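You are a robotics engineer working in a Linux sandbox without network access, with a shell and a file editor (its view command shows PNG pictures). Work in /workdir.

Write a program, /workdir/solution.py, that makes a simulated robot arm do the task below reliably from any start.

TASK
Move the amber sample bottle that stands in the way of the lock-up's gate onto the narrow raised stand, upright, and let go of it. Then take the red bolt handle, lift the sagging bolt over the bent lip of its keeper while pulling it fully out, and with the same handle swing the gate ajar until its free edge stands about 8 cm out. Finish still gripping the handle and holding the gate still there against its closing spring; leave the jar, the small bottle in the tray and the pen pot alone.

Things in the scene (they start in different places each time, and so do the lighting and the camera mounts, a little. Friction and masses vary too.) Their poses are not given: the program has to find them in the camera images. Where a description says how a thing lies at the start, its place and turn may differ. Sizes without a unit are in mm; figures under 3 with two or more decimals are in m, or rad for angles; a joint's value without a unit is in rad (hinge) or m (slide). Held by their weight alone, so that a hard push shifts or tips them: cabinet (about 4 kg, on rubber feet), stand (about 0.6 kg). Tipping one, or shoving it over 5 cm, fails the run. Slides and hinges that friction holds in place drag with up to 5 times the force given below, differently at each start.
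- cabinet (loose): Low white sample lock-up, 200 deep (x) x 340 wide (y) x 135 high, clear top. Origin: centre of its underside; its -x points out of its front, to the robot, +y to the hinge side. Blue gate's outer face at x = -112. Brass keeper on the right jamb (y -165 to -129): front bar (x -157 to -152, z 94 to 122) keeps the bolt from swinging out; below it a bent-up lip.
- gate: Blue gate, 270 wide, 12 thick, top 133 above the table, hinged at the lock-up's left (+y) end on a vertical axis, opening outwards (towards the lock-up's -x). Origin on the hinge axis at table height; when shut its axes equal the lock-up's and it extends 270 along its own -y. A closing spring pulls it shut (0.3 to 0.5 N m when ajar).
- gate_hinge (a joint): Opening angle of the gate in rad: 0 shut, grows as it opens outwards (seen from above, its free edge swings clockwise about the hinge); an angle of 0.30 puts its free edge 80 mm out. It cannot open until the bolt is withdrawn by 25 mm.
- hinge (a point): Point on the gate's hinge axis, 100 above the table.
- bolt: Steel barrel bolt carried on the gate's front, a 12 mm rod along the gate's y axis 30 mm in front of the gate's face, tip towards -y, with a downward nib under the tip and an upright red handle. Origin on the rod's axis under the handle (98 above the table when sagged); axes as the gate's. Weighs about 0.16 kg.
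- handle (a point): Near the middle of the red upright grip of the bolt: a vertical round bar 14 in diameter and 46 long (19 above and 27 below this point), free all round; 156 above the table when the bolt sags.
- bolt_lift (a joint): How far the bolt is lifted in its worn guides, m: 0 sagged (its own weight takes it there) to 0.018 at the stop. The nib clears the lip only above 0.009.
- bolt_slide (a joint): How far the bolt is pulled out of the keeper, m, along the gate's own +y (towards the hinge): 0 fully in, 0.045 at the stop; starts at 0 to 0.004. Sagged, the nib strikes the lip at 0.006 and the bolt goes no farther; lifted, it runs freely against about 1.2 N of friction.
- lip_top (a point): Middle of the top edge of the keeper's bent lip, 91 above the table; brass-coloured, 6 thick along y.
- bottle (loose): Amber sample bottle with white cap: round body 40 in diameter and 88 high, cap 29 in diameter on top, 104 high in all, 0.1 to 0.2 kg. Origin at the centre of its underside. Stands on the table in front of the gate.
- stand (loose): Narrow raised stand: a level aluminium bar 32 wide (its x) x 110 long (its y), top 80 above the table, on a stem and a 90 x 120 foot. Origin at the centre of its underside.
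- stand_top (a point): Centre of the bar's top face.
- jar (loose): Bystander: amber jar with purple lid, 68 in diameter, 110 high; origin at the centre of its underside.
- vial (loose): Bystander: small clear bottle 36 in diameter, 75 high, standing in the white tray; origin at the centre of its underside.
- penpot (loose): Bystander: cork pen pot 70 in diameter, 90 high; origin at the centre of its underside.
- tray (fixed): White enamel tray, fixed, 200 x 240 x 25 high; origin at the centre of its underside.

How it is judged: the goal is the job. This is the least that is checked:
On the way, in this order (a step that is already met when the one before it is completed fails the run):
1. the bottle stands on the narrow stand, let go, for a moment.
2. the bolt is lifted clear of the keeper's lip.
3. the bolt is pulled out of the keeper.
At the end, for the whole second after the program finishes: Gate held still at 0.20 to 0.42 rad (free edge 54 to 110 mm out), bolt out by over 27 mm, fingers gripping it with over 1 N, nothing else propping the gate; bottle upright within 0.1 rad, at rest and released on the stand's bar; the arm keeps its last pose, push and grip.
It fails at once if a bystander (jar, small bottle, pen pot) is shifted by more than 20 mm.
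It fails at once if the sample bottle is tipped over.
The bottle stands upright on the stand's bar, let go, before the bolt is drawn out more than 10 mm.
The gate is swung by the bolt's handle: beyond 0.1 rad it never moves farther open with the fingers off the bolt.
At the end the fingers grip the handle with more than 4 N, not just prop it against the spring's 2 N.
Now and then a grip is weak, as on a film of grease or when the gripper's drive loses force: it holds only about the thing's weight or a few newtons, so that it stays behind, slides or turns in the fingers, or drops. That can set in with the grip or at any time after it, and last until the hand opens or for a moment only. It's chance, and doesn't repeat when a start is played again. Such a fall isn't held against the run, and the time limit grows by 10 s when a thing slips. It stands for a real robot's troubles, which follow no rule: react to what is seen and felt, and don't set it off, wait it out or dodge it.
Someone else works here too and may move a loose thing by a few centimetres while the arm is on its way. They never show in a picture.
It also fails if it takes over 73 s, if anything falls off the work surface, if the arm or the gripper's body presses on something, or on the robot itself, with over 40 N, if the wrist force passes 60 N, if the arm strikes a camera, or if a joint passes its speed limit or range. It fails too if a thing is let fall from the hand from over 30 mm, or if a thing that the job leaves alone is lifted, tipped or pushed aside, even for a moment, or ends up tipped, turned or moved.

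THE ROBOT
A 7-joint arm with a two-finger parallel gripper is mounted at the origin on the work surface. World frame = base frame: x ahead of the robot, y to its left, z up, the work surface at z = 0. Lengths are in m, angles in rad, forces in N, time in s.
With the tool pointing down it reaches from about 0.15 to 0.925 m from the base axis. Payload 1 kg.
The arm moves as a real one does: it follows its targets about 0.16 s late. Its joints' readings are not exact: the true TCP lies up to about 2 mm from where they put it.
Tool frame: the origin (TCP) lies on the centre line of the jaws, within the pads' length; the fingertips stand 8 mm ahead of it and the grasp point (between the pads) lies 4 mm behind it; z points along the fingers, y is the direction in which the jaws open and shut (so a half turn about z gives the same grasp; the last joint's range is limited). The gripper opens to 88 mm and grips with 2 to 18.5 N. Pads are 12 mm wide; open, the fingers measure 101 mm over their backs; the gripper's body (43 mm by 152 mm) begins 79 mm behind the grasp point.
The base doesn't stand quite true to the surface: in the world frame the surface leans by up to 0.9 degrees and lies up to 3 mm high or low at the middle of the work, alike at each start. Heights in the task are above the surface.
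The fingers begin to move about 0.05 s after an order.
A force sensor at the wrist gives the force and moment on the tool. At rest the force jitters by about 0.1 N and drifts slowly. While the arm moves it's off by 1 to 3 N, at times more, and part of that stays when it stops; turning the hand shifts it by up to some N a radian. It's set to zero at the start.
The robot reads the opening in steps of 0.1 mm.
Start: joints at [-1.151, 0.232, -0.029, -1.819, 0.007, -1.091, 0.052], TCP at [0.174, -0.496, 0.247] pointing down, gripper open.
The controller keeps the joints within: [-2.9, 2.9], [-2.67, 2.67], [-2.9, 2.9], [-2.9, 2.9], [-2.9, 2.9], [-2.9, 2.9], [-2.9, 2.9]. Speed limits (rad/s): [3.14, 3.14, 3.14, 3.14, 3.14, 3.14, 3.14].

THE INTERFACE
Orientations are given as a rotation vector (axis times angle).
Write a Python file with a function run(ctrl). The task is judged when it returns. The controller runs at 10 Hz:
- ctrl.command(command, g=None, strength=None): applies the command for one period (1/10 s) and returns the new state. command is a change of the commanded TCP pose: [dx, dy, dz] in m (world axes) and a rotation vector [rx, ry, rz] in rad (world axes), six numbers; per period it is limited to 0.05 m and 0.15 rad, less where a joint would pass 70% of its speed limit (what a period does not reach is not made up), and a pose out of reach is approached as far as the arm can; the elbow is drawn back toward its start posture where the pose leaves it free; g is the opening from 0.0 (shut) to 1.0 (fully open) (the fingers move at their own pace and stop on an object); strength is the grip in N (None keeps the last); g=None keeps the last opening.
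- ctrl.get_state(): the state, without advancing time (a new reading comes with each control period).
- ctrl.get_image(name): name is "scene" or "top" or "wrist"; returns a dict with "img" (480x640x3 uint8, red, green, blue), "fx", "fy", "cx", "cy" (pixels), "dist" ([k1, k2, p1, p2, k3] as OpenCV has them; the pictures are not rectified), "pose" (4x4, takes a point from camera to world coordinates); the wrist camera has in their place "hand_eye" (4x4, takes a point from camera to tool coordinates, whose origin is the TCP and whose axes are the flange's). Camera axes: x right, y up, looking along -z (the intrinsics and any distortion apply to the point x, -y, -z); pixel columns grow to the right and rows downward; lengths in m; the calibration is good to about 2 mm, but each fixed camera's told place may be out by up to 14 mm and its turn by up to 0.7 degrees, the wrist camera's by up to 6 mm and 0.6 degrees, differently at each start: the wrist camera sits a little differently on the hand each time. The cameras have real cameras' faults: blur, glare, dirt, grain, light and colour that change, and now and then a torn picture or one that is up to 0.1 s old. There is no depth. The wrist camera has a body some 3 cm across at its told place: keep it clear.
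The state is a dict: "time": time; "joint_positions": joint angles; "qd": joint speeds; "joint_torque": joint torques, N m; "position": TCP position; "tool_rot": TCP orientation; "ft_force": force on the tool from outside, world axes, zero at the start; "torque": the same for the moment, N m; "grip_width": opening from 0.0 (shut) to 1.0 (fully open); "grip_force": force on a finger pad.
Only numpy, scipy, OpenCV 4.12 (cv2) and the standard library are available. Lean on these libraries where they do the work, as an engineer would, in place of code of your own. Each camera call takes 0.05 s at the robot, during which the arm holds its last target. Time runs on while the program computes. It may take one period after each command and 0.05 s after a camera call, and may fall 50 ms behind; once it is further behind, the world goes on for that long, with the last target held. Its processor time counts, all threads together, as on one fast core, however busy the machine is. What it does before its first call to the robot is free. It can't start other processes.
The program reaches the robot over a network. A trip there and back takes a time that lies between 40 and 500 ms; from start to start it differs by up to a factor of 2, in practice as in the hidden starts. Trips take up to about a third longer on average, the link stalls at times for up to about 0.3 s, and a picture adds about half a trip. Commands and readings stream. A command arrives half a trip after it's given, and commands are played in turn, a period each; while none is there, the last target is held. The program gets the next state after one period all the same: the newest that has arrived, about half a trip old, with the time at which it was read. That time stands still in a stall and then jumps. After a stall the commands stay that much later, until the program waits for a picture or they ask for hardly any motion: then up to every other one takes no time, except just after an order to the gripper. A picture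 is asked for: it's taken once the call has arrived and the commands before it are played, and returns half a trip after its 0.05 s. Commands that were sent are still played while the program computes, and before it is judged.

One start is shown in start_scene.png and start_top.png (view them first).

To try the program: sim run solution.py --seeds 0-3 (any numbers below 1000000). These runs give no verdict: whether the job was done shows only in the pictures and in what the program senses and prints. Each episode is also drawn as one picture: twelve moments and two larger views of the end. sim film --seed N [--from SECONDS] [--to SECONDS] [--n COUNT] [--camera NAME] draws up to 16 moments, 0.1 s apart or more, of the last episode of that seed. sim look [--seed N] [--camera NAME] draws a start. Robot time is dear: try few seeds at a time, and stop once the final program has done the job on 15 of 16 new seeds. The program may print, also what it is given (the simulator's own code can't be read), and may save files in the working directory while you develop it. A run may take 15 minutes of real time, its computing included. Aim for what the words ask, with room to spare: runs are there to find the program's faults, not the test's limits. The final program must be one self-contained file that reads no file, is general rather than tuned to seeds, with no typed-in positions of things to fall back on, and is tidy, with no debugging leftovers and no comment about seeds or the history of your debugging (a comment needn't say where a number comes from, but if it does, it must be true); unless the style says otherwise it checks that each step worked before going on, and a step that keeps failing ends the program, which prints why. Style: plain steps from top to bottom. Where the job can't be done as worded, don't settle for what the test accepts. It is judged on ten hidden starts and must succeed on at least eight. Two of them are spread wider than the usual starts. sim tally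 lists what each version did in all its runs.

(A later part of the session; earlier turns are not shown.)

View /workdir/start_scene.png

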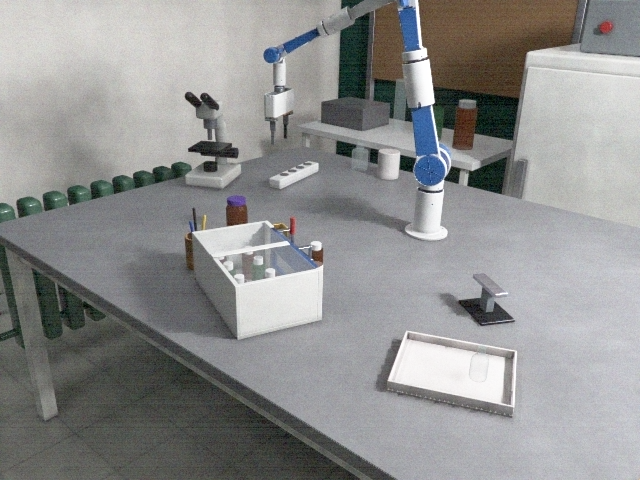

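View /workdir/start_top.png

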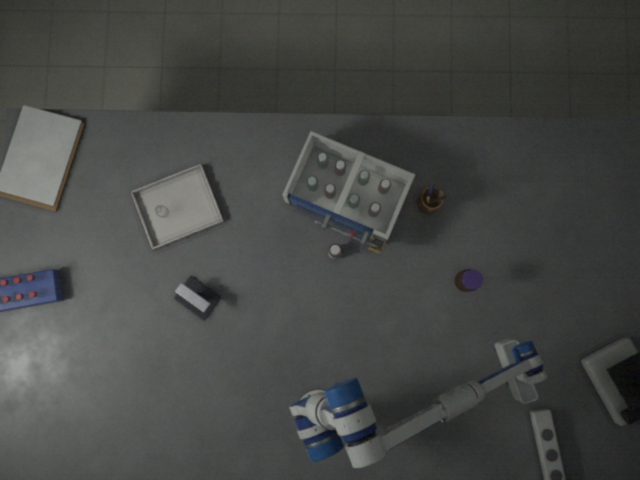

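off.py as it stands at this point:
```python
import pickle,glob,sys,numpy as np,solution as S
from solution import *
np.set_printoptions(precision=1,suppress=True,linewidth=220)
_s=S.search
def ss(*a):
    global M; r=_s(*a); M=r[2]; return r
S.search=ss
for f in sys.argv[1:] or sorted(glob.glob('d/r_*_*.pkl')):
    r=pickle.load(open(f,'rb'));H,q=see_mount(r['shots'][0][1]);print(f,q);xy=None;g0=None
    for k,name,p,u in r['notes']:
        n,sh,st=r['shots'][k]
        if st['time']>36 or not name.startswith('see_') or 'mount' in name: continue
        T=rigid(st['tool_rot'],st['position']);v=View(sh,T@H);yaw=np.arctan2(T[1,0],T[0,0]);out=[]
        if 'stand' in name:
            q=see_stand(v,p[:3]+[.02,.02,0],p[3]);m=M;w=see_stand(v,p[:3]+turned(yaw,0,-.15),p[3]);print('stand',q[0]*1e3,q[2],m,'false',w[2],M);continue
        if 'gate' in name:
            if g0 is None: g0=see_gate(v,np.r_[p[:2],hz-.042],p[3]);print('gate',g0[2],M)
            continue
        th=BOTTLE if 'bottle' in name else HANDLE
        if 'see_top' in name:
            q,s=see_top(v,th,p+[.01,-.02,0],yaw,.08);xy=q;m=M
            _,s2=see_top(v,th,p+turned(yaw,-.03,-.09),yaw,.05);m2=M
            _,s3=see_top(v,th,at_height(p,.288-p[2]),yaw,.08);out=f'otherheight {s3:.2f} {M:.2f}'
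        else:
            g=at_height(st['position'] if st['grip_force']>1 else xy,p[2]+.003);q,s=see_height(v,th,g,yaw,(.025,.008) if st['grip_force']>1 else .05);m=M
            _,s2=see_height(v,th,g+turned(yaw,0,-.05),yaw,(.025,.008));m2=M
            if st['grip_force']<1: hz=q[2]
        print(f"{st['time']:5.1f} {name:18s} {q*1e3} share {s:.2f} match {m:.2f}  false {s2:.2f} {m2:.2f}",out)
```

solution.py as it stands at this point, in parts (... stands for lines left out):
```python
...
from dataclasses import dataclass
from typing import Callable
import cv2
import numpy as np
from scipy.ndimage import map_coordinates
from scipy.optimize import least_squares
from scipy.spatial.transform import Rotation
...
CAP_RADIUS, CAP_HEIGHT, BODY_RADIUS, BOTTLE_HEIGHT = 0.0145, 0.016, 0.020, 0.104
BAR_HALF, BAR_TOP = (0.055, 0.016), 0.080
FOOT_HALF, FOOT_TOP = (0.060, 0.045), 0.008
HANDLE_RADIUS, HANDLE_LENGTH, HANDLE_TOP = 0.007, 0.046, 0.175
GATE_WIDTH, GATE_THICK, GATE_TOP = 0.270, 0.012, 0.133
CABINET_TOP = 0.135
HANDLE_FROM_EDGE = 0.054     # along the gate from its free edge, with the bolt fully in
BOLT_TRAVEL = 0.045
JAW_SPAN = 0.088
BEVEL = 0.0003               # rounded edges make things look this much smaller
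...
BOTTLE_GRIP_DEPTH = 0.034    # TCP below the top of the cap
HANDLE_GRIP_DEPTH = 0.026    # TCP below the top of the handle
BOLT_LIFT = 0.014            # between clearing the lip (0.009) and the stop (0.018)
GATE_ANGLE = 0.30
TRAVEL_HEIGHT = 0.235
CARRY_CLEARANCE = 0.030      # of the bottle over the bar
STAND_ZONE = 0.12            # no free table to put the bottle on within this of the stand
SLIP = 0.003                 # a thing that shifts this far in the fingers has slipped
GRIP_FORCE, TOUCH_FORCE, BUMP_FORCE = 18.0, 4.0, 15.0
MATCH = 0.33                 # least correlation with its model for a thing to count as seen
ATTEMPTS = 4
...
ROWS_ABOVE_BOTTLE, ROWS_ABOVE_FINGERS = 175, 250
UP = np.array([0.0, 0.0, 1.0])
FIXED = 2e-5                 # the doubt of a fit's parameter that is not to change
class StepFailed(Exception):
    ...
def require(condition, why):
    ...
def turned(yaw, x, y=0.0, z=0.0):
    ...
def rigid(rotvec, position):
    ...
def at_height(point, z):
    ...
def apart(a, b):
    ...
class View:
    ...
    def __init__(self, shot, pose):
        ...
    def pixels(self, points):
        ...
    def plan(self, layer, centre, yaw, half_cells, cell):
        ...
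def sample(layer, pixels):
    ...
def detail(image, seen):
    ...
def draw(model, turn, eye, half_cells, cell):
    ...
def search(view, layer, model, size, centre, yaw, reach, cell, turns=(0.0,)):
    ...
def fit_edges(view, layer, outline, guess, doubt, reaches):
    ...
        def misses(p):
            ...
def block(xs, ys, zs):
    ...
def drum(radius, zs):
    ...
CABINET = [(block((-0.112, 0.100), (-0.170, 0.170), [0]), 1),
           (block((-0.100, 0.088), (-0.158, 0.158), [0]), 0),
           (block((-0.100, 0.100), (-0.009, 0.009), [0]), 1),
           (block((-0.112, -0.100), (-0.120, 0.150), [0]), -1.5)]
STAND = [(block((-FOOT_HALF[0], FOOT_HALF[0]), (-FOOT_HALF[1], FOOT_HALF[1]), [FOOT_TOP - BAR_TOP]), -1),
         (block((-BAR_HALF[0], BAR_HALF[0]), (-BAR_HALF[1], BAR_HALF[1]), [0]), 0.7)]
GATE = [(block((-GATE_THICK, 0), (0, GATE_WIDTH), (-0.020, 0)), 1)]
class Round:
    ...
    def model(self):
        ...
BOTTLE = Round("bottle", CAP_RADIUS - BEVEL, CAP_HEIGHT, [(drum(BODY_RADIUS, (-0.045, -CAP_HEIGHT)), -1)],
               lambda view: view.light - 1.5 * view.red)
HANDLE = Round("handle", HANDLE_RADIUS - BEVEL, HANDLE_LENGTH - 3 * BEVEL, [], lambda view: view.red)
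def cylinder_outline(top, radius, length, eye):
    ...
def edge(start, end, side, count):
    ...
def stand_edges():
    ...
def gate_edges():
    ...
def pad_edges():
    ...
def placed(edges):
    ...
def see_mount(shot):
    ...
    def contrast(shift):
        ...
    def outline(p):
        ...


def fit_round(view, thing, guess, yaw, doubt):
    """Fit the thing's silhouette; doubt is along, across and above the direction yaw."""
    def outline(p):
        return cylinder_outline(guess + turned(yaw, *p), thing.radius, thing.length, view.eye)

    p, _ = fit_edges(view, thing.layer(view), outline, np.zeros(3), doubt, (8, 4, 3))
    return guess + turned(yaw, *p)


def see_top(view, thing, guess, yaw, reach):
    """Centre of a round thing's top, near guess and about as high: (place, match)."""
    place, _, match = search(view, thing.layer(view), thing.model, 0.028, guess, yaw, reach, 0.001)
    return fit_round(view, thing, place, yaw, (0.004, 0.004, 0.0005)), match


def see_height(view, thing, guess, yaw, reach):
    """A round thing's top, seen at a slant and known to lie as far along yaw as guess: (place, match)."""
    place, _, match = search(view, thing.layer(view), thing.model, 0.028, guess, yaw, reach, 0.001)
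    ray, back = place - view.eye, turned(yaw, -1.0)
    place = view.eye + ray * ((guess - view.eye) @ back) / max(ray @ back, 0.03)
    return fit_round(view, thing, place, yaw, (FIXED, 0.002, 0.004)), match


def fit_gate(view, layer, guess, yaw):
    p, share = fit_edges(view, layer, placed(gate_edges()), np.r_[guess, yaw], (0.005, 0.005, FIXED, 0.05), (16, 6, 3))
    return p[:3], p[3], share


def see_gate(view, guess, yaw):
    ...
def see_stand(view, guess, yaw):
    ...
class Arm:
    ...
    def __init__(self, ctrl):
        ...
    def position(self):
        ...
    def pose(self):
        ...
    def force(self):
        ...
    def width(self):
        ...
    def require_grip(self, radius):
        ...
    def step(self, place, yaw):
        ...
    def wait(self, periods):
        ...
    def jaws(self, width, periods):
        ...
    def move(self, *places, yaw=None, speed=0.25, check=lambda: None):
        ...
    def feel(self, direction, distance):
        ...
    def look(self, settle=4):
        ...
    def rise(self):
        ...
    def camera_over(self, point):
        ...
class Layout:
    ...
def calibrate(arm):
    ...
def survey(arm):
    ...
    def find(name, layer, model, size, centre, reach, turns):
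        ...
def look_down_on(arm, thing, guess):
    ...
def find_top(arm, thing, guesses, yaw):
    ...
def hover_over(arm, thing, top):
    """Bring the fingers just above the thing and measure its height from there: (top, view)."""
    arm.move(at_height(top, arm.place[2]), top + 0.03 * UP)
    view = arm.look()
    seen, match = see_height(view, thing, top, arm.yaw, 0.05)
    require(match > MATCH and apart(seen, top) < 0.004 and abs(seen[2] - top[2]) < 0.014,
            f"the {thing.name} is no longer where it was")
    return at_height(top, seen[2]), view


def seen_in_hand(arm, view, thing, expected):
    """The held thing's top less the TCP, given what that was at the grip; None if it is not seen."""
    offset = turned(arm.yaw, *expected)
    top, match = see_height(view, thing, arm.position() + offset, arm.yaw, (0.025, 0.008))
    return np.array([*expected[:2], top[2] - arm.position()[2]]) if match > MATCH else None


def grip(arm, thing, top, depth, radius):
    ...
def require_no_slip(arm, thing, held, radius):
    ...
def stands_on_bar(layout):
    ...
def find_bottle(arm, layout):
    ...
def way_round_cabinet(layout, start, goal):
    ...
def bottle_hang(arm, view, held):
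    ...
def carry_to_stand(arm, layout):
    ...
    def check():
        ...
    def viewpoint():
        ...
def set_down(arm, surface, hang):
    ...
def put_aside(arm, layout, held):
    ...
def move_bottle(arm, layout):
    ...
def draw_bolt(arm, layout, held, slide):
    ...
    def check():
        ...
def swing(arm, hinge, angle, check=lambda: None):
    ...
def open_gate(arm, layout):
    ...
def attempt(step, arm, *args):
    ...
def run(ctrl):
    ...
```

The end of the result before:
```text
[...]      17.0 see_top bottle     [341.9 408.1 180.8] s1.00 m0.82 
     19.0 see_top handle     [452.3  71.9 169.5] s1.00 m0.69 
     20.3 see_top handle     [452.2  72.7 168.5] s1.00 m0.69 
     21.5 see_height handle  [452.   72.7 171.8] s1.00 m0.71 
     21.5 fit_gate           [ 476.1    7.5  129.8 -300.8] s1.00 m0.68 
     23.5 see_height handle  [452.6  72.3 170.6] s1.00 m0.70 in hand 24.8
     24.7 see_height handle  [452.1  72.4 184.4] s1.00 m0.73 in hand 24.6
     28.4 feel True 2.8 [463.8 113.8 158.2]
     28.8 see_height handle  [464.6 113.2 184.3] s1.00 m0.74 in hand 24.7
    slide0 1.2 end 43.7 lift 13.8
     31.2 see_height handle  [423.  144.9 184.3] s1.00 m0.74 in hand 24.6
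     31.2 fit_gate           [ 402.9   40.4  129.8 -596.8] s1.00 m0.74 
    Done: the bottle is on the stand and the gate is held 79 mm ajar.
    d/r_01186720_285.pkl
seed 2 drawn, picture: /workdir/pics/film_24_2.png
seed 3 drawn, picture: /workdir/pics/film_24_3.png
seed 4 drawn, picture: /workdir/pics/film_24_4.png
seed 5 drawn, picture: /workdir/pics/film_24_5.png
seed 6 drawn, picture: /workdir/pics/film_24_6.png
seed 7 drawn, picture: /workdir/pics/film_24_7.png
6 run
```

```bash
cd /workdir; cat > crop.py <<'E'
import pickle,sys,cv2,numpy as np,solution as S
ims=[]
for a in sys.argv[1:]:
    f,ks=a.split(':');r=pickle.load(open(f,'rb'))
    for k in map(int,ks.split(',')):
        sh=r['shots'][k][1];u=[n[3] for n in r['notes'] if n[0]==k][-1];c=u.mean(0).astype(int);x=np.clip(c[0]-110,0,420);y=np.clip(c[1]-120,0,260)
        im=cv2.resize(sh['img'][y:y+220,x:x+220,::-1],None,fx=2,fy=2,interpolation=cv2.INTER_CUBIC)
        im=np.uint8(np.clip(im*(230/np.percentile(im,99)),0,255))
        for q in u: cv2.circle(im,tuple(np.round((q-[x,y])*2+.5).astype(int)),1,(0,220,0),-1)
        L=S.BOTTLE.layer(S.View(sh,np.eye(4)))[y:y+220,x:x+220]
        L=cv2.cvtColor(cv2.resize(np.uint8(np.clip(L*90+60,0,255)),None,fx=2,fy=2),cv2.COLOR_GRAY2BGR)
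        ims.append(np.vstack([im,L]))
while len(ims)%4: ims.append(ims[0]*0)
cv2.imwrite('m.png',np.vstack([np.hstack(ims[k:k+4]) for k in range(0,len(ims),4)]))
E
python3 crop.py d/r_277e41e3_493.pkl:3,4,5,6 d/r_5235d3c6_279.pkl:3,4 d/r_01186720_285.pkl:3,4
```

View /workdir/m.png

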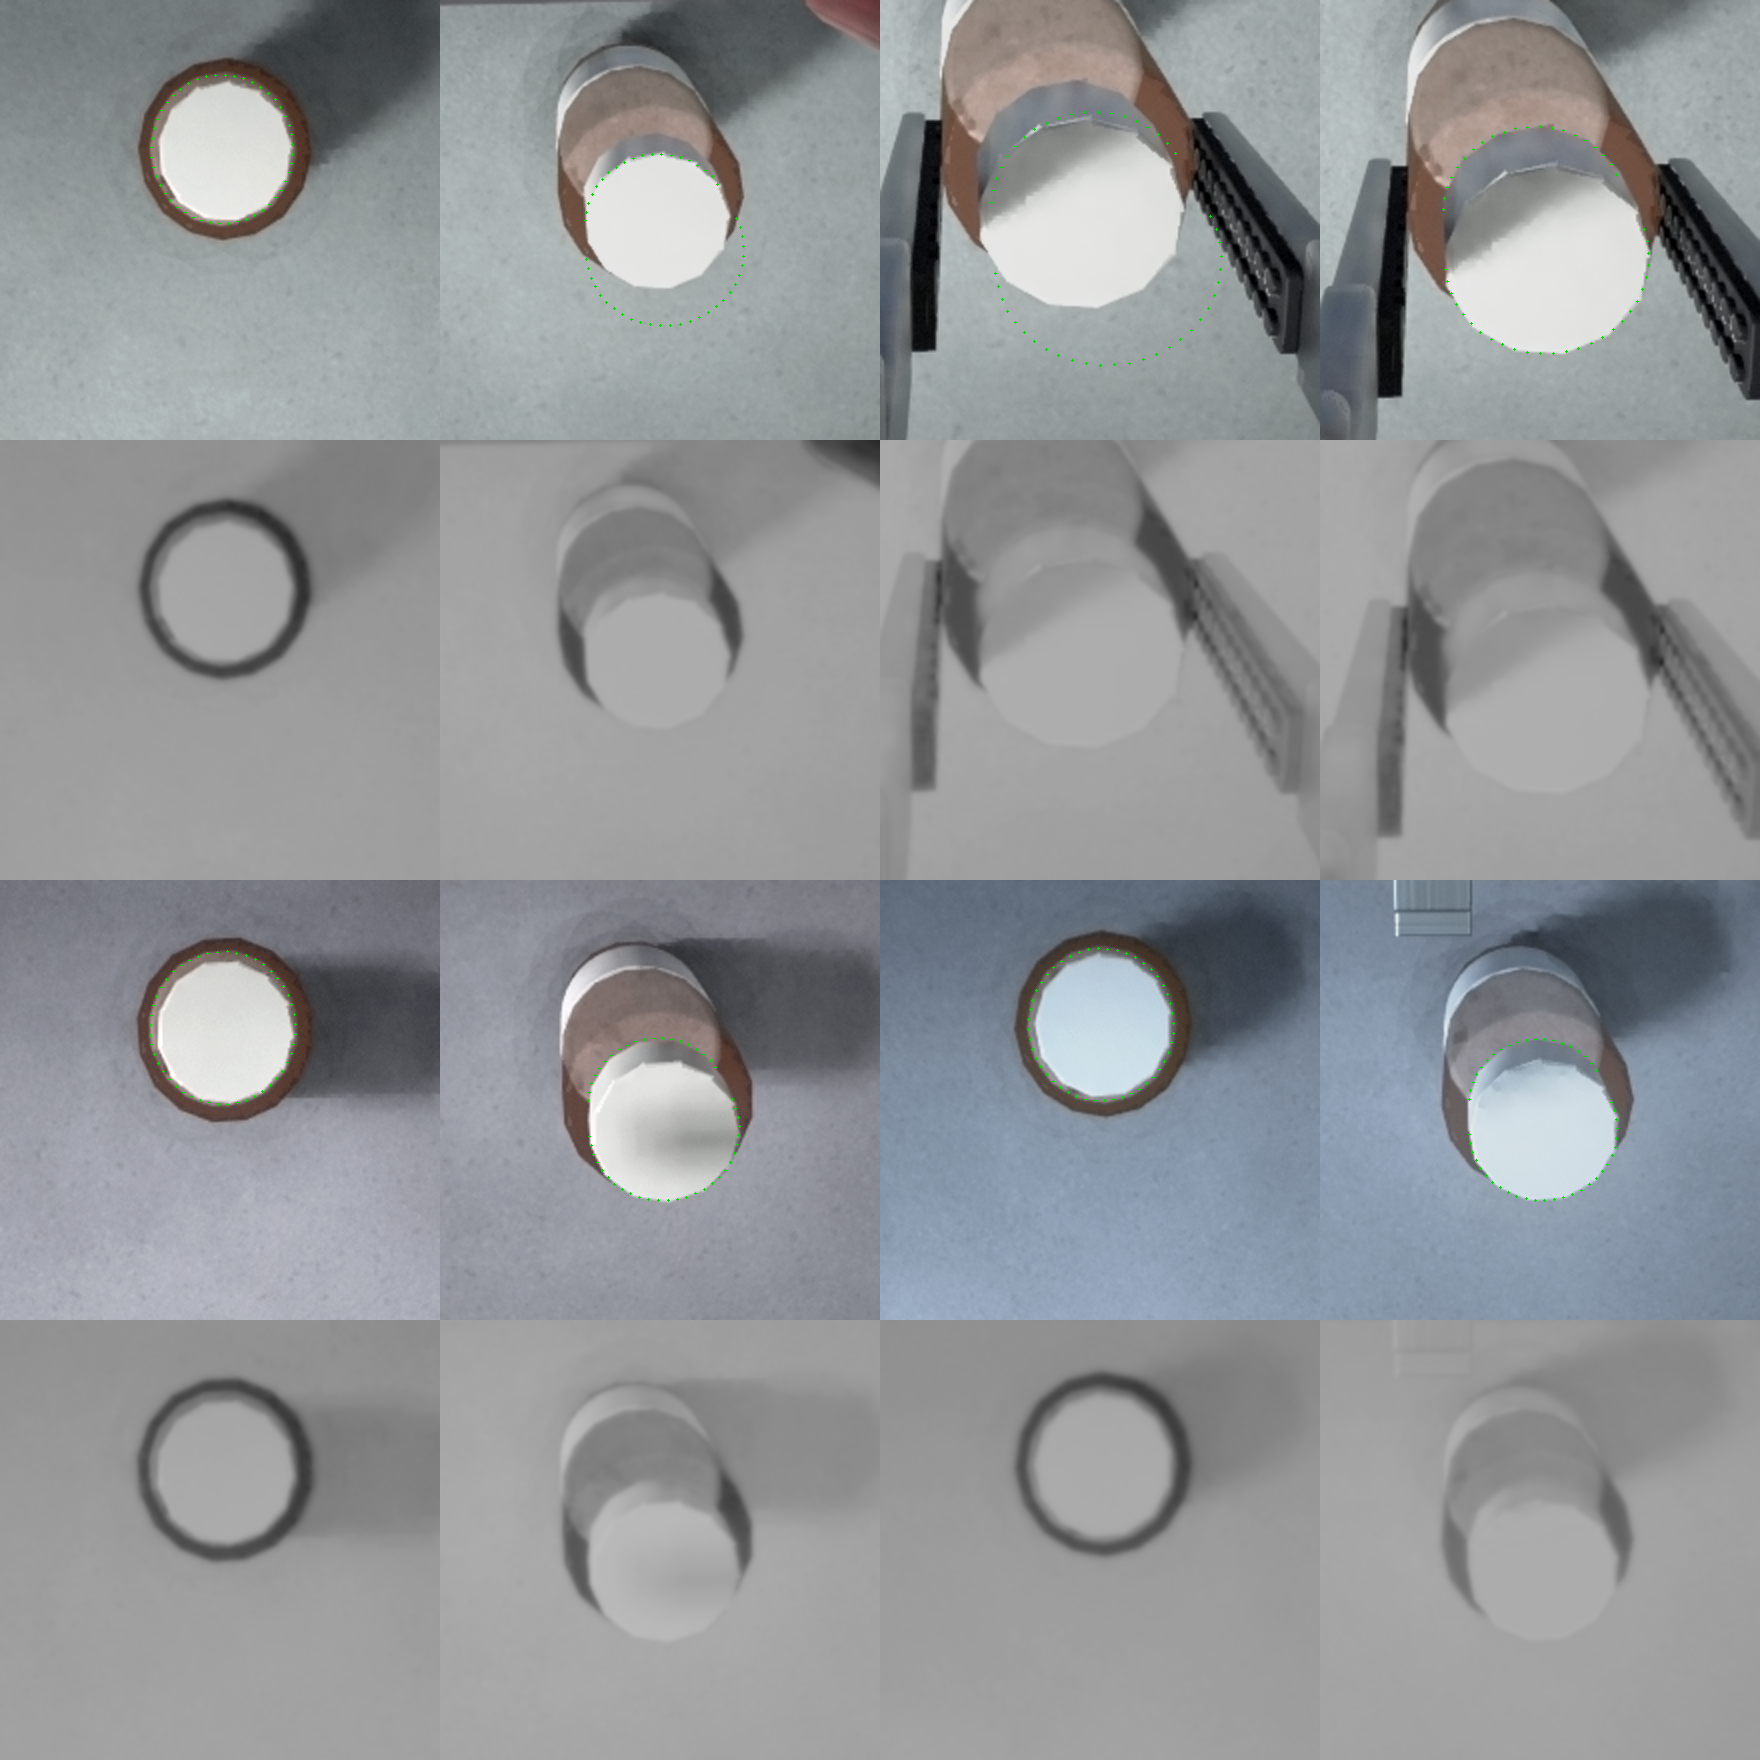

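```bash
cd /workdir; cat > off2.py <<'E'
import pickle,glob,sys,numpy as np,solution as S,itertools
from solution import *
np.set_printoptions(precision=1,suppress=True,linewidth=220)
# cases: (view, guess on axis, yaw, true z, kind)
C=[]
for f in sorted(glob.glob('d/r_*_*.pkl')):
    r=pickle.load(open(f,'rb'));H,q=see_mount(r['shots'][0][1]);xy=None;done=set()
    hs=[p[2] for k,n,p,u in r['notes'] if n=='see_height handle']
    for k,name,p,u in r['notes']:
        n,sh,st=r['shots'][k]
        if 'bottle' not in name or k in done: continue
        done.add(k)
        T=rigid(st['tool_rot'],st['position']);v=View(sh,T@H);yaw=np.arctan2(T[1,0],T[0,0])
        z=p[2]
        if '277e41e3_493' in f and st['time']<32: z=.1008 if z>.1 and (st['grip_force']<1 or r['shots'][k-1][2]['grip_force']<1) and 'height' in name else z
        if 'see_top' in name: xy=p;C.append((v,at_height(p,.1 if p[2]<.15 else .18),yaw,'top',f,k))
        elif st['grip_force']<1: C.append((v,at_height(xy,z),yaw,'hover',f,k))
        else: C.append((v,at_height(st['position'],z),yaw,'hand',f,k))
print(len(C))
det=S.detail
def ev(tag):
    E=[];M=[];F=[];T=[];bad=[]
    for v,p,yaw,kind,f,k in C:
        if kind=='top':
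            q,m=see_top(v,BOTTLE,p+[.01,.02,0],yaw,.05);T.append(m);F.append(see_top(v,BOTTLE,p+turned(yaw,-.03,-.09),yaw,.05)[1])
            if apart(q,p)>.003: bad.append((f[4:8],k,'top',round(apart(q,p)*1e3)))
            continue
        for dz in (-.008,.012):
            q,m=see_height(v,BOTTLE,p+dz*UP,yaw,.05 if kind=='hover' else (.025,.008));E.append(q[2]-p[2]);M.append(m)
            if abs(E[-1])>.0025: bad.append((f[4:8],k,dz,round(E[-1]*1e3)))
    print(tag,'err %.2f'%(np.median(np.abs(E))*1e3),'match min %.2f med %.2f top min %.2f false max %.2f'%(min(M),np.median(M),min(T),max(F)),bad)
amber=drum(BODY_RADIUS,(-.045,-.016))
for pale,comp,kr in itertools.product((None,(-.040,.019,0),(-.048,.019,0),(-.044,.019,-.3)),(None,.1),(1.5,)):
    BOTTLE.below=[(amber,-1)] if pale is None else [(amber,-2),(drum(pale[1],[pale[0]]),pale[2]-.4)]
    S.detail=det if comp is None else lambda im,seen: det(im,seen) if im.mean()>50 else comp*np.tanh(det(im,seen)/comp)
    BOTTLE.layer=lambda v:v.light-kr*v.red
    ev((pale,comp,kr))
E
sed -i 's/(0.004, 0.004, 0.0005))/(0.004, 0.004, FIXED))/' solution.py; python3 off2.py
```

```text
77
(None, None, 1.5) err 0.13 match min 0.37 med 0.52 top min 0.56 false max 0.31 [('277e', 13, 0.012, 3), ('277e', 14, -0.008, -3), ('277e', 19, 0.012, 3), ('2a01', 5, -0.008, -9), ('2a01', 6, -0.008, -8), ('8c26', 5, 0.012, 4), ('c3bd', 5, 0.012, 4), ('c3bd', 7, 0.012, 5), ('e9ee', 6, 0.012, 3)]
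(None, 0.1, 1.5) err 0.09 match min 0.34 med 0.46 top min 0.52 false max 0.29 [('277e', 13, -0.008, -3), ('277e', 14, -0.008, -3), ('277e', 19, 0.012, 3), ('2a01', 5, -0.008, -9), ('2a01', 6, -0.008, -8), ('8c26', 5, 0.012, 4), ('c3bd', 6, 0.012, 3)]
((-0.04, 0.019, 0), None, 1.5) err 0.32 match min 0.29 med 0.49 top min 0.58 false max 0.35 [('0118', 4, 0.012, -32), ('277e', 13, 0.012, -3), ('277e', 14, -0.008, -3), ('277e', 14, 0.012, -3), ('277e', 18, 0.012, 7), ('277e', 19, 0.012, 3), ('2a01', 4, 0.012, -15), ('2a01', 5, -0.008, -9), ('2a01', 6, -0.008, -8), ('2a01', 7, 0.012, 8), ('5235', 4, 0.012, -25), ('5235', 8, 0.012, 6), ('8c26', 6, 0.012, 4), ('c3bd', 4, 0.012, 18), ('c3bd', 5, 0.012, 4), ('c3bd', 7, 0.012, 5), ('e9ee', 6, 0.012, 3), ('e9ee', 7, 0.012, 16)]
((-0.04, 0.019, 0), 0.1, 1.5) err 0.17 match min 0.25 med 0.41 top min 0.52 false max 0.28 [('277e', 13, -0.008, -3), ('277e', 14, -0.008, -3), ('277e', 19, 0.012, 3), ('2a01', 4, 0.012, -15), ('2a01', 5, -0.008, -9), ('2a01', 6, -0.008, -8), ('5235', 8, 0.012, 6), ('c3bd', 5, 0.012, 4), ('c3bd', 6, 0.012, 3), ('c3bd', 7, 0.012, 8), ('e9ee', 6, 0.012, 3)]
((-0.048, 0.019, 0), None, 1.5) err 0.27 match min 0.33 med 0.53 top min 0.61 false max 0.36 [('0118', 4, 0.012, -30), ('277e', 13, 0.012, -3), ('277e', 14, -0.008, -3), ('277e', 14, 0.012, -3), ('277e', 19, 0.012, 3), ('2a01', 4, 0.012, -15), ('2a01', 5, -0.008, -9), ('2a01', 6, -0.008, -8), ('2a01', 7, 0.012, 8), ('5235', 8, 0.012, 6), ('8c26', 6, 0.012, 4), ('a082', 4, 0.012, 17), ('c3bd', 5, 0.012, 4), ('c3bd', 7, 0.012, 8), ('e9ee', 6, 0.012, 3), ('e9ee', 7, 0.012, 16)]
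((-0.048, 0.019, 0), 0.1, 1.5) err 0.14 match min 0.28 med 0.41 top min 0.53 false max 0.29 [('277e', 13, -0.008, -3), ('277e', 14, -0.008, -3), ('277e', 19, 0.012, 3), ('2a01', 4, 0.012, -15), ('2a01', 5, -0.008, -9), ('2a01', 6, -0.008, -8), ('5235', 8, 0.012, 6), ('c3bd', 6, 0.012, 3), ('c3bd', 7, 0.012, 8)]
((-0.044, 0.019, -0.3), None, 1.5) err 0.22 match min 0.33 med 0.53 top min 0.61 false max 0.36 [('0118', 4, 0.012, -30), ('277e', 13, 0.012, 3), ('277e', 14, -0.008, -3), ('277e', 19, 0.012, 3), ('2a01', 4, 0.012, -15), ('2a01', 5, -0.008, -9), ('2a01', 6, -0.008, -8), ('2a01', 7, 0.012, 8), ('5235', 8, 0.012, 6), ('8c26', 6, 0.012, 4), ('c3bd', 5, 0.012, 4), ('c3bd', 7, 0.012, 8), ('e9ee', 6, 0.012, 3), ('e9ee', 7, 0.012, 16)]
((-0.044, 0.019, -0.3), 0.1, 1.5) err 0.13 match min 0.29 med 0.44 top min 0.55 false max 0.30 [('277e', 13, -0.008, -3), ('277e', 14, -0.008, -3), ('277e', 19, 0.012, 3), ('2a01', 4, 0.012, -15), ('2a01', 5, -0.008, -9), ('2a01', 6, -0.008, -8), ('5235', 8, 0.012, 6), ('c3bd', 6, 0.012, 3), ('c3bd', 7, 0.012, 8)]
```

```bash
cd /workdir; python3 - <<'E'
s=open('solution.py').read()
a=s.index('def see_height(');b=s.index('def fit_gate(')
s=s[:a]+'''def see_height(view, thing, guess, yaw):
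    """A round thing's top, seen at a slant, on or beside the vertical through guess: (place, match)."""
    layer = thing.layer(view)
    tries = (search(view, layer, thing.model, 0.028, guess + dz * UP, yaw, (0, 0.008), 0.001)
             for dz in np.arange(-0.044, 0.024, 0.0015))
    place, _, match = max(tries, key=lambda found: found[2])
    return fit_round(view, thing, place, yaw, (FIXED, 0.002, 0.002)), match


'''+s[b:]
s=s.replace("see_height(view, thing, top, arm.yaw, 0.05)","see_height(view, thing, top, arm.yaw)").replace("arm.position() + offset, arm.yaw, (0.025, 0.008))","arm.position() + offset, arm.yaw)")
s=s.replace("np.zeros(3), doubt, (8, 4, 3))","np.zeros(3), doubt, (4, 3))")
open('solution.py','w').write(s)
t=open('off2.py').read()
t=t.replace(",yaw,.05 if kind=='hover' else (.025,.008))",",yaw)")
t=t.replace("        for dz in (-.008,.012):","""        if kind=='hover':
            for d in ((.015,0),(-.015,0),(0,.015),(0,-.015),(.025,0),(-.025,0),(.018,.018),(-.03,.02),(0,.03)):
                g=p+turned(yaw,*d);q,m=see_height(v,BOTTLE,g,yaw)
                if apart(q,g)<.004 and abs(q[2]-g[2])<.014: G.append(round(m,2))
        for dz in (-.008,.012):""").replace("bad=[]","bad=[];G=[]").replace(",bad)",",bad,'moved',sorted(G)[-5:])")
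t=t.replace("(None,(-.040,.019,0),(-.048,.019,0),(-.044,.019,-.3)),(None,.1),(1.5,)","(None,),(None,.15,.07),(.7,1.5,3)")
open('off2.py','w').write(t)
E
time python3 off2.py
```

```text
77
(None, None, 0.7) err 0.14 match min 0.35 med 0.50 top min 0.53 false max 0.30 [('277e', 13, -0.008, -3), ('277e', 13, 0.012, -3), ('277e', 14, -0.008, -3), ('277e', 14, 0.012, -3), ('2a01', 6, 0.012, -7)] moved [0.22, 0.23, 0.24, 0.24, 0.27]
(None, None, 1.5) err 0.05 match min 0.50 med 0.61 top min 0.56 false max 0.31 [('277e', 13, -0.008, -3), ('277e', 13, 0.012, -3), ('277e', 14, -0.008, -3), ('277e', 14, 0.012, -3), ('2a01', 2, 'top', 5), ('2a01', 5, 0.012, -4), ('2a01', 6, -0.008, -3), ('2a01', 6, 0.012, -7)] moved [0.28, 0.28, 0.28, 0.29, 0.3]
(None, None, 3) err 0.11 match min 0.55 med 0.68 top min 0.59 false max 0.28 [('277e', 13, -0.008, -3), ('277e', 14, -0.008, -3), ('277e', 14, 0.012, -3), ('2a01', 2, 'top', 5), ('2a01', 5, 0.012, -4), ('2a01', 6, 0.012, -7)] moved [0.31, 0.31, 0.31, 0.32, 0.32]
(None, 0.15, 0.7) err 0.14 match min 0.37 med 0.49 top min 0.50 false max 0.28 [('277e', 13, -0.008, -3), ('277e', 13, 0.012, -3), ('277e', 14, -0.008, -3), ('277e', 14, 0.012, -3), ('2a01', 6, -0.008, -9), ('2a01', 6, 0.012, -8)] moved [0.2, 0.2, 0.2, 0.2, 0.21]
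(None, 0.15, 1.5) err 0.05 match min 0.45 med 0.57 top min 0.55 false max 0.29 [('277e', 13, -0.008, -3), ('277e', 13, 0.012, -3), ('277e', 14, -0.008, -3), ('277e', 14, 0.012, -3), ('2a01', 2, 'top', 5), ('2a01', 5, 0.012, -4), ('2a01', 6, -0.008, -8), ('2a01', 6, 0.012, -7)] moved [0.21, 0.21, 0.22, 0.22, 0.22]
(None, 0.15, 3) err 0.10 match min 0.48 med 0.61 top min 0.59 false max 0.30 [('277e', 14, -0.008, -3), ('277e', 14, 0.012, -3), ('2a01', 5, 0.012, -4), ('2a01', 6, -0.008, -8), ('2a01', 6, 0.012, -8)] moved [0.22, 0.22, 0.23, 0.24, 0.24]
(None, 0.07, 0.7) err 0.13 match min 0.35 med 0.44 top min 0.44 false max 0.29 [('277e', 13, -0.008, -3), ('277e', 13, 0.012, -3), ('277e', 14, -0.008, -3), ('277e', 14, 0.012, -3), ('2a01', 6, -0.008, -9), ('2a01', 6, 0.012, -8)] moved [0.17, 0.17, 0.17, 0.17, 0.18]
(None, 0.07, 1.5) err 0.05 match min 0.38 med 0.50 top min 0.49 false max 0.29 [('277e', 13, -0.008, -3), ('277e', 13, 0.012, -3), ('277e', 14, -0.008, -3), ('277e', 14, 0.012, -3), ('2a01', 2, 'top', 5), ('2a01', 5, 0.012, -4), ('2a01', 6, -0.008, -8), ('2a01', 6, 0.012, -7)] moved [0.17, 0.17, 0.17, 0.17, 0.19]
(None, 0.07, 3) err 0.09 match min 0.40 med 0.53 top min 0.53 false max 0.28 [('277e', 14, -0.008, -3), ('277e', 14, 0.012, -3), ('2a01', 5, -0.008, -8), ('2a01', 5, 0.012, -8), ('2a01', 6, -0.008, -8), ('2a01', 6, 0.012, -8)] moved [0.17, 0.17, 0.18, 0.18, 0.19]

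real	1m34.750s
user	1m34.503s
sys	0m0.189s
```

```bash
cd /workdir; cat > t6.py <<'E'
import pickle,numpy as np,cv2,solution as S
from solution import *
r=pickle.load(open('d/r_2a01a364_301.pkl','rb'));H,_=see_mount(r['shots'][0][1]);ims=[]
for k in (4,5,6,7):
    n,sh,st=r['shots'][k];T=rigid(st['tool_rot'],st['position']);v=View(sh,T@H);yaw=np.arctan2(T[1,0],T[0,0])
    p=[x[2] for x in r['notes'] if x[0]==k][-1]
    y0=130 if k==4 else 180
    a=sh['img'][y0:y0+270,260:500,::-1];b=cv2.cvtColor(np.uint8(np.clip(v.red*500+60,0,255))[y0:y0+270,260:500],cv2.COLOR_GRAY2BGR)
    ims.append(cv2.resize(np.vstack([a,b]),None,fx=2,fy=2))
    for nm,L in (('l-1.5r',v.light-1.5*v.red),('-r',-3*v.red),('-sqrt r',-np.sqrt(np.maximum(v.red,0)+.02)*2),('l-sqrt r',v.light-np.sqrt(np.maximum(v.red,0)+.02)*2)):
        print(k,nm,[round(search(v,L,BOTTLE.model,.028,p+dz*UP,yaw,(0,.008),.001)[2],2) for dz in np.arange(-.016,.0121,.002)])
cv2.imwrite('m.png',np.hstack(ims))
E
python3 t6.py
```

View /workdir/m.png

```text
4 l-1.5r [0.52, 0.56, 0.58, 0.6, 0.62, 0.62, 0.61, 0.59, 0.56, 0.53, 0.5, 0.48, 0.46, 0.44, 0.41]
4 -r [0.57, 0.6, 0.62, 0.65, 0.66, 0.66, 0.65, 0.63, 0.61, 0.58, 0.56, 0.53, 0.51, 0.48, 0.44]
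4 -sqrt r [0.58, 0.61, 0.63, 0.65, 0.67, 0.67, 0.66, 0.64, 0.62, 0.59, 0.58, 0.55, 0.52, 0.5, 0.45]
4 l-sqrt r [0.57, 0.6, 0.63, 0.65, 0.67, 0.67, 0.66, 0.64, 0.61, 0.58, 0.56, 0.53, 0.51, 0.48, 0.45]
5 l-1.5r [0.4, 0.43, 0.45, 0.47, 0.49, 0.51, 0.53, 0.54, 0.54, 0.53, 0.51, 0.47, 0.43, 0.4, 0.38]
5 -r [0.41, 0.45, 0.48, 0.51, 0.53, 0.56, 0.58, 0.58, 0.57, 0.57, 0.55, 0.5, 0.46, 0.41, 0.37]
5 -sqrt r [0.43, 0.47, 0.5, 0.53, 0.55, 0.58, 0.6, 0.6, 0.59, 0.6, 0.58, 0.53, 0.49, 0.43, 0.38]
5 l-sqrt r [0.42, 0.45, 0.48, 0.5, 0.53, 0.55, 0.57, 0.57, 0.57, 0.57, 0.55, 0.51, 0.47, 0.42, 0.39]
6 l-1.5r [0.4, 0.43, 0.46, 0.47, 0.49, 0.5, 0.51, 0.51, 0.5, 0.49, 0.48, 0.46, 0.42, 0.38, 0.36]
6 -r [0.45, 0.49, 0.53, 0.55, 0.57, 0.6, 0.61, 0.61, 0.6, 0.59, 0.57, 0.53, 0.49, 0.44, 0.39]
6 -sqrt r [0.47, 0.51, 0.55, 0.57, 0.6, 0.62, 0.63, 0.62, 0.61, 0.61, 0.6, 0.57, 0.52, 0.47, 0.41]
6 l-sqrt r [0.45, 0.48, 0.52, 0.54, 0.55, 0.57, 0.58, 0.57, 0.56, 0.56, 0.55, 0.52, 0.48, 0.44, 0.4]
7 l-1.5r [0.42, 0.45, 0.47, 0.49, 0.52, 0.55, 0.59, 0.61, 0.62, 0.6, 0.57, 0.52, 0.48, 0.43, 0.39]
7 -r [0.48, 0.51, 0.53, 0.54, 0.57, 0.59, 0.61, 0.61, 0.59, 0.59, 0.56, 0.5, 0.46, 0.4, 0.35]
7 -sqrt r [0.49, 0.51, 0.53, 0.54, 0.56, 0.59, 0.61, 0.59, 0.57, 0.58, 0.56, 0.51, 0.46, 0.4, 0.35]
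7 l-sqrt r [0.47, 0.5, 0.52, 0.54, 0.56, 0.59, 0.62, 0.63, 0.63, 0.62, 0.6, 0.55, 0.5, 0.44, 0.4]
```

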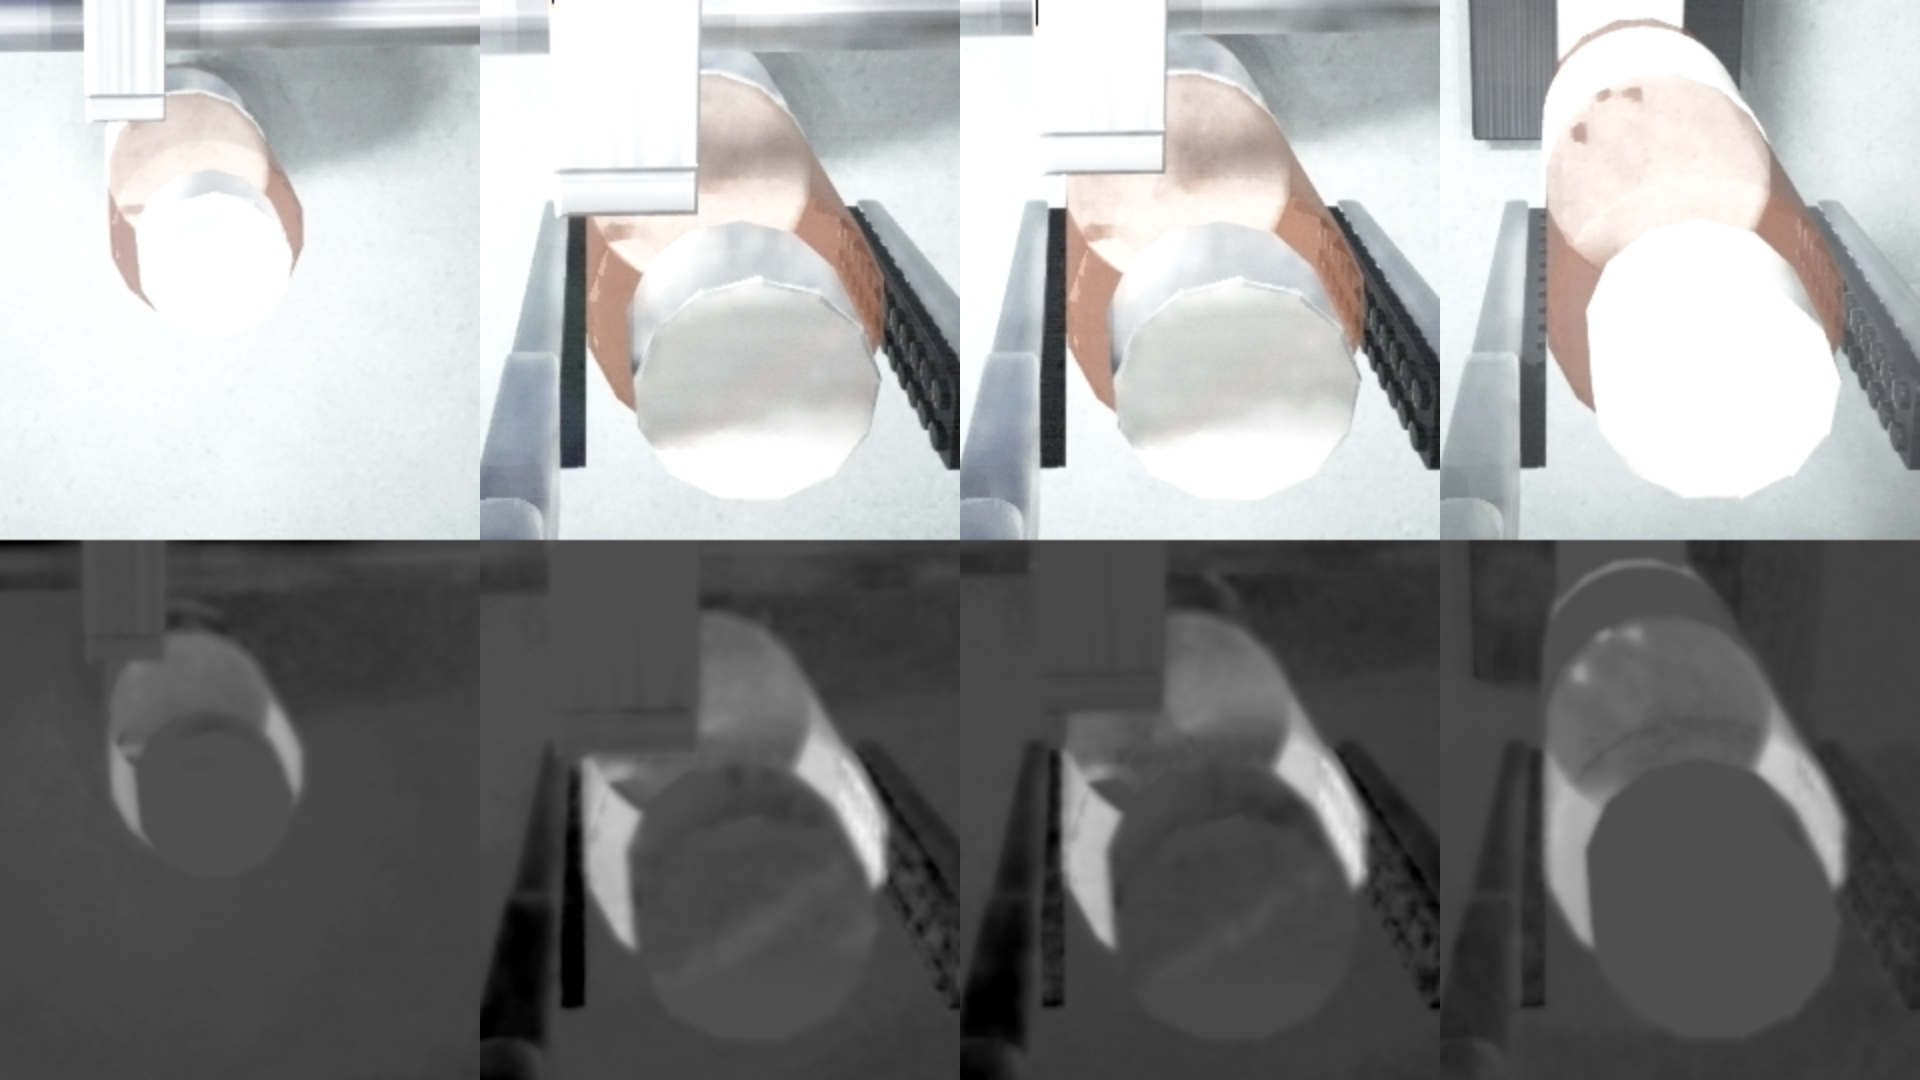

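```bash
cd /workdir; sed -i 's/np.zeros(3), doubt, (4, 3))/np.zeros(3), doubt, RE)/; s/^FIXED = /RE=(4,3)\nFIXED = /; s/np.arange(-0.044, 0.024, 0.0015)/np.arange(-0.044, 0.024, 0.002)/' solution.py
python3 - <<'E'
t=open('off2.py').read()
t=t.replace("(None,),(None,.15,.07),(.7,1.5,3)","((10,5,3),(16,8,4,3)),(None,),(2,3,5)").replace("    BOTTLE.below=[(amber,-1)] if pale is None else [(amber,-2),(drum(pale[1],[pale[0]]),pale[2]-.4)]\n","    S.RE=pale\n").replace("for dz in (-.008,.012)","for dz in (-.0085,0,.011)").replace("if abs(E[-1])>.0025","if abs(E[-1])>.002 and not ('277e' in f and k in (13,14))")
open('off2.py','w').write(t)
E
time python3 off2.py
```

```text
77
((10, 5, 3), None, 2) err 0.09 match min 0.52 med 0.66 top min 0.58 false max 0.30 [('2a01', 5, 0.011, -8), ('2a01', 6, -0.0085, -8), ('2a01', 6, 0, -8), ('2a01', 6, 0.011, -8)] moved [0.28, 0.29, 0.3, 0.3, 0.31]
((10, 5, 3), None, 3) err 0.08 match min 0.55 med 0.68 top min 0.59 false max 0.28 [('2a01', 5, 0.011, -8), ('2a01', 6, -0.0085, -8), ('2a01', 6, 0, -8), ('2a01', 6, 0.011, -8)] moved [0.31, 0.31, 0.31, 0.32, 0.32]
((10, 5, 3), None, 5) err 0.23 match min 0.57 med 0.70 top min 0.60 false max 0.29 [('2a01', 6, -0.0085, -8), ('2a01', 6, 0, -8), ('2a01', 6, 0.011, -7)] moved [0.32, 0.32, 0.32, 0.33, 0.33]
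((16, 8, 4, 3), None, 2) err 0.07 match min 0.52 med 0.66 top min 0.58 false max 0.30 [('2a01', 5, -0.0085, -9), ('2a01', 5, 0, -9), ('2a01', 5, 0.011, -8), ('2a01', 6, -0.0085, -8), ('2a01', 6, 0, -8), ('2a01', 6, 0.011, -8)] moved [0.28, 0.29, 0.3, 0.3, 0.31]
((16, 8, 4, 3), None, 3) err 0.10 match min 0.55 med 0.68 top min 0.59 false max 0.28 [('2a01', 5, -0.0085, -9), ('2a01', 5, 0, -8), ('2a01', 5, 0.011, -9), ('2a01', 6, -0.0085, -8), ('2a01', 6, 0, -9), ('2a01', 6, 0.011, -8)] moved [0.3, 0.31, 0.31, 0.32, 0.32]
((16, 8, 4, 3), None, 5) err 0.22 match min 0.57 med 0.70 top min 0.60 false max 0.29 [('2a01', 6, -0.0085, -8), ('2a01', 6, 0, -8), ('2a01', 6, 0.011, -8)] moved [0.32, 0.32, 0.32, 0.33, 0.33]

real	1m7.795s
user	1m7.601s
sys	0m0.255s
```

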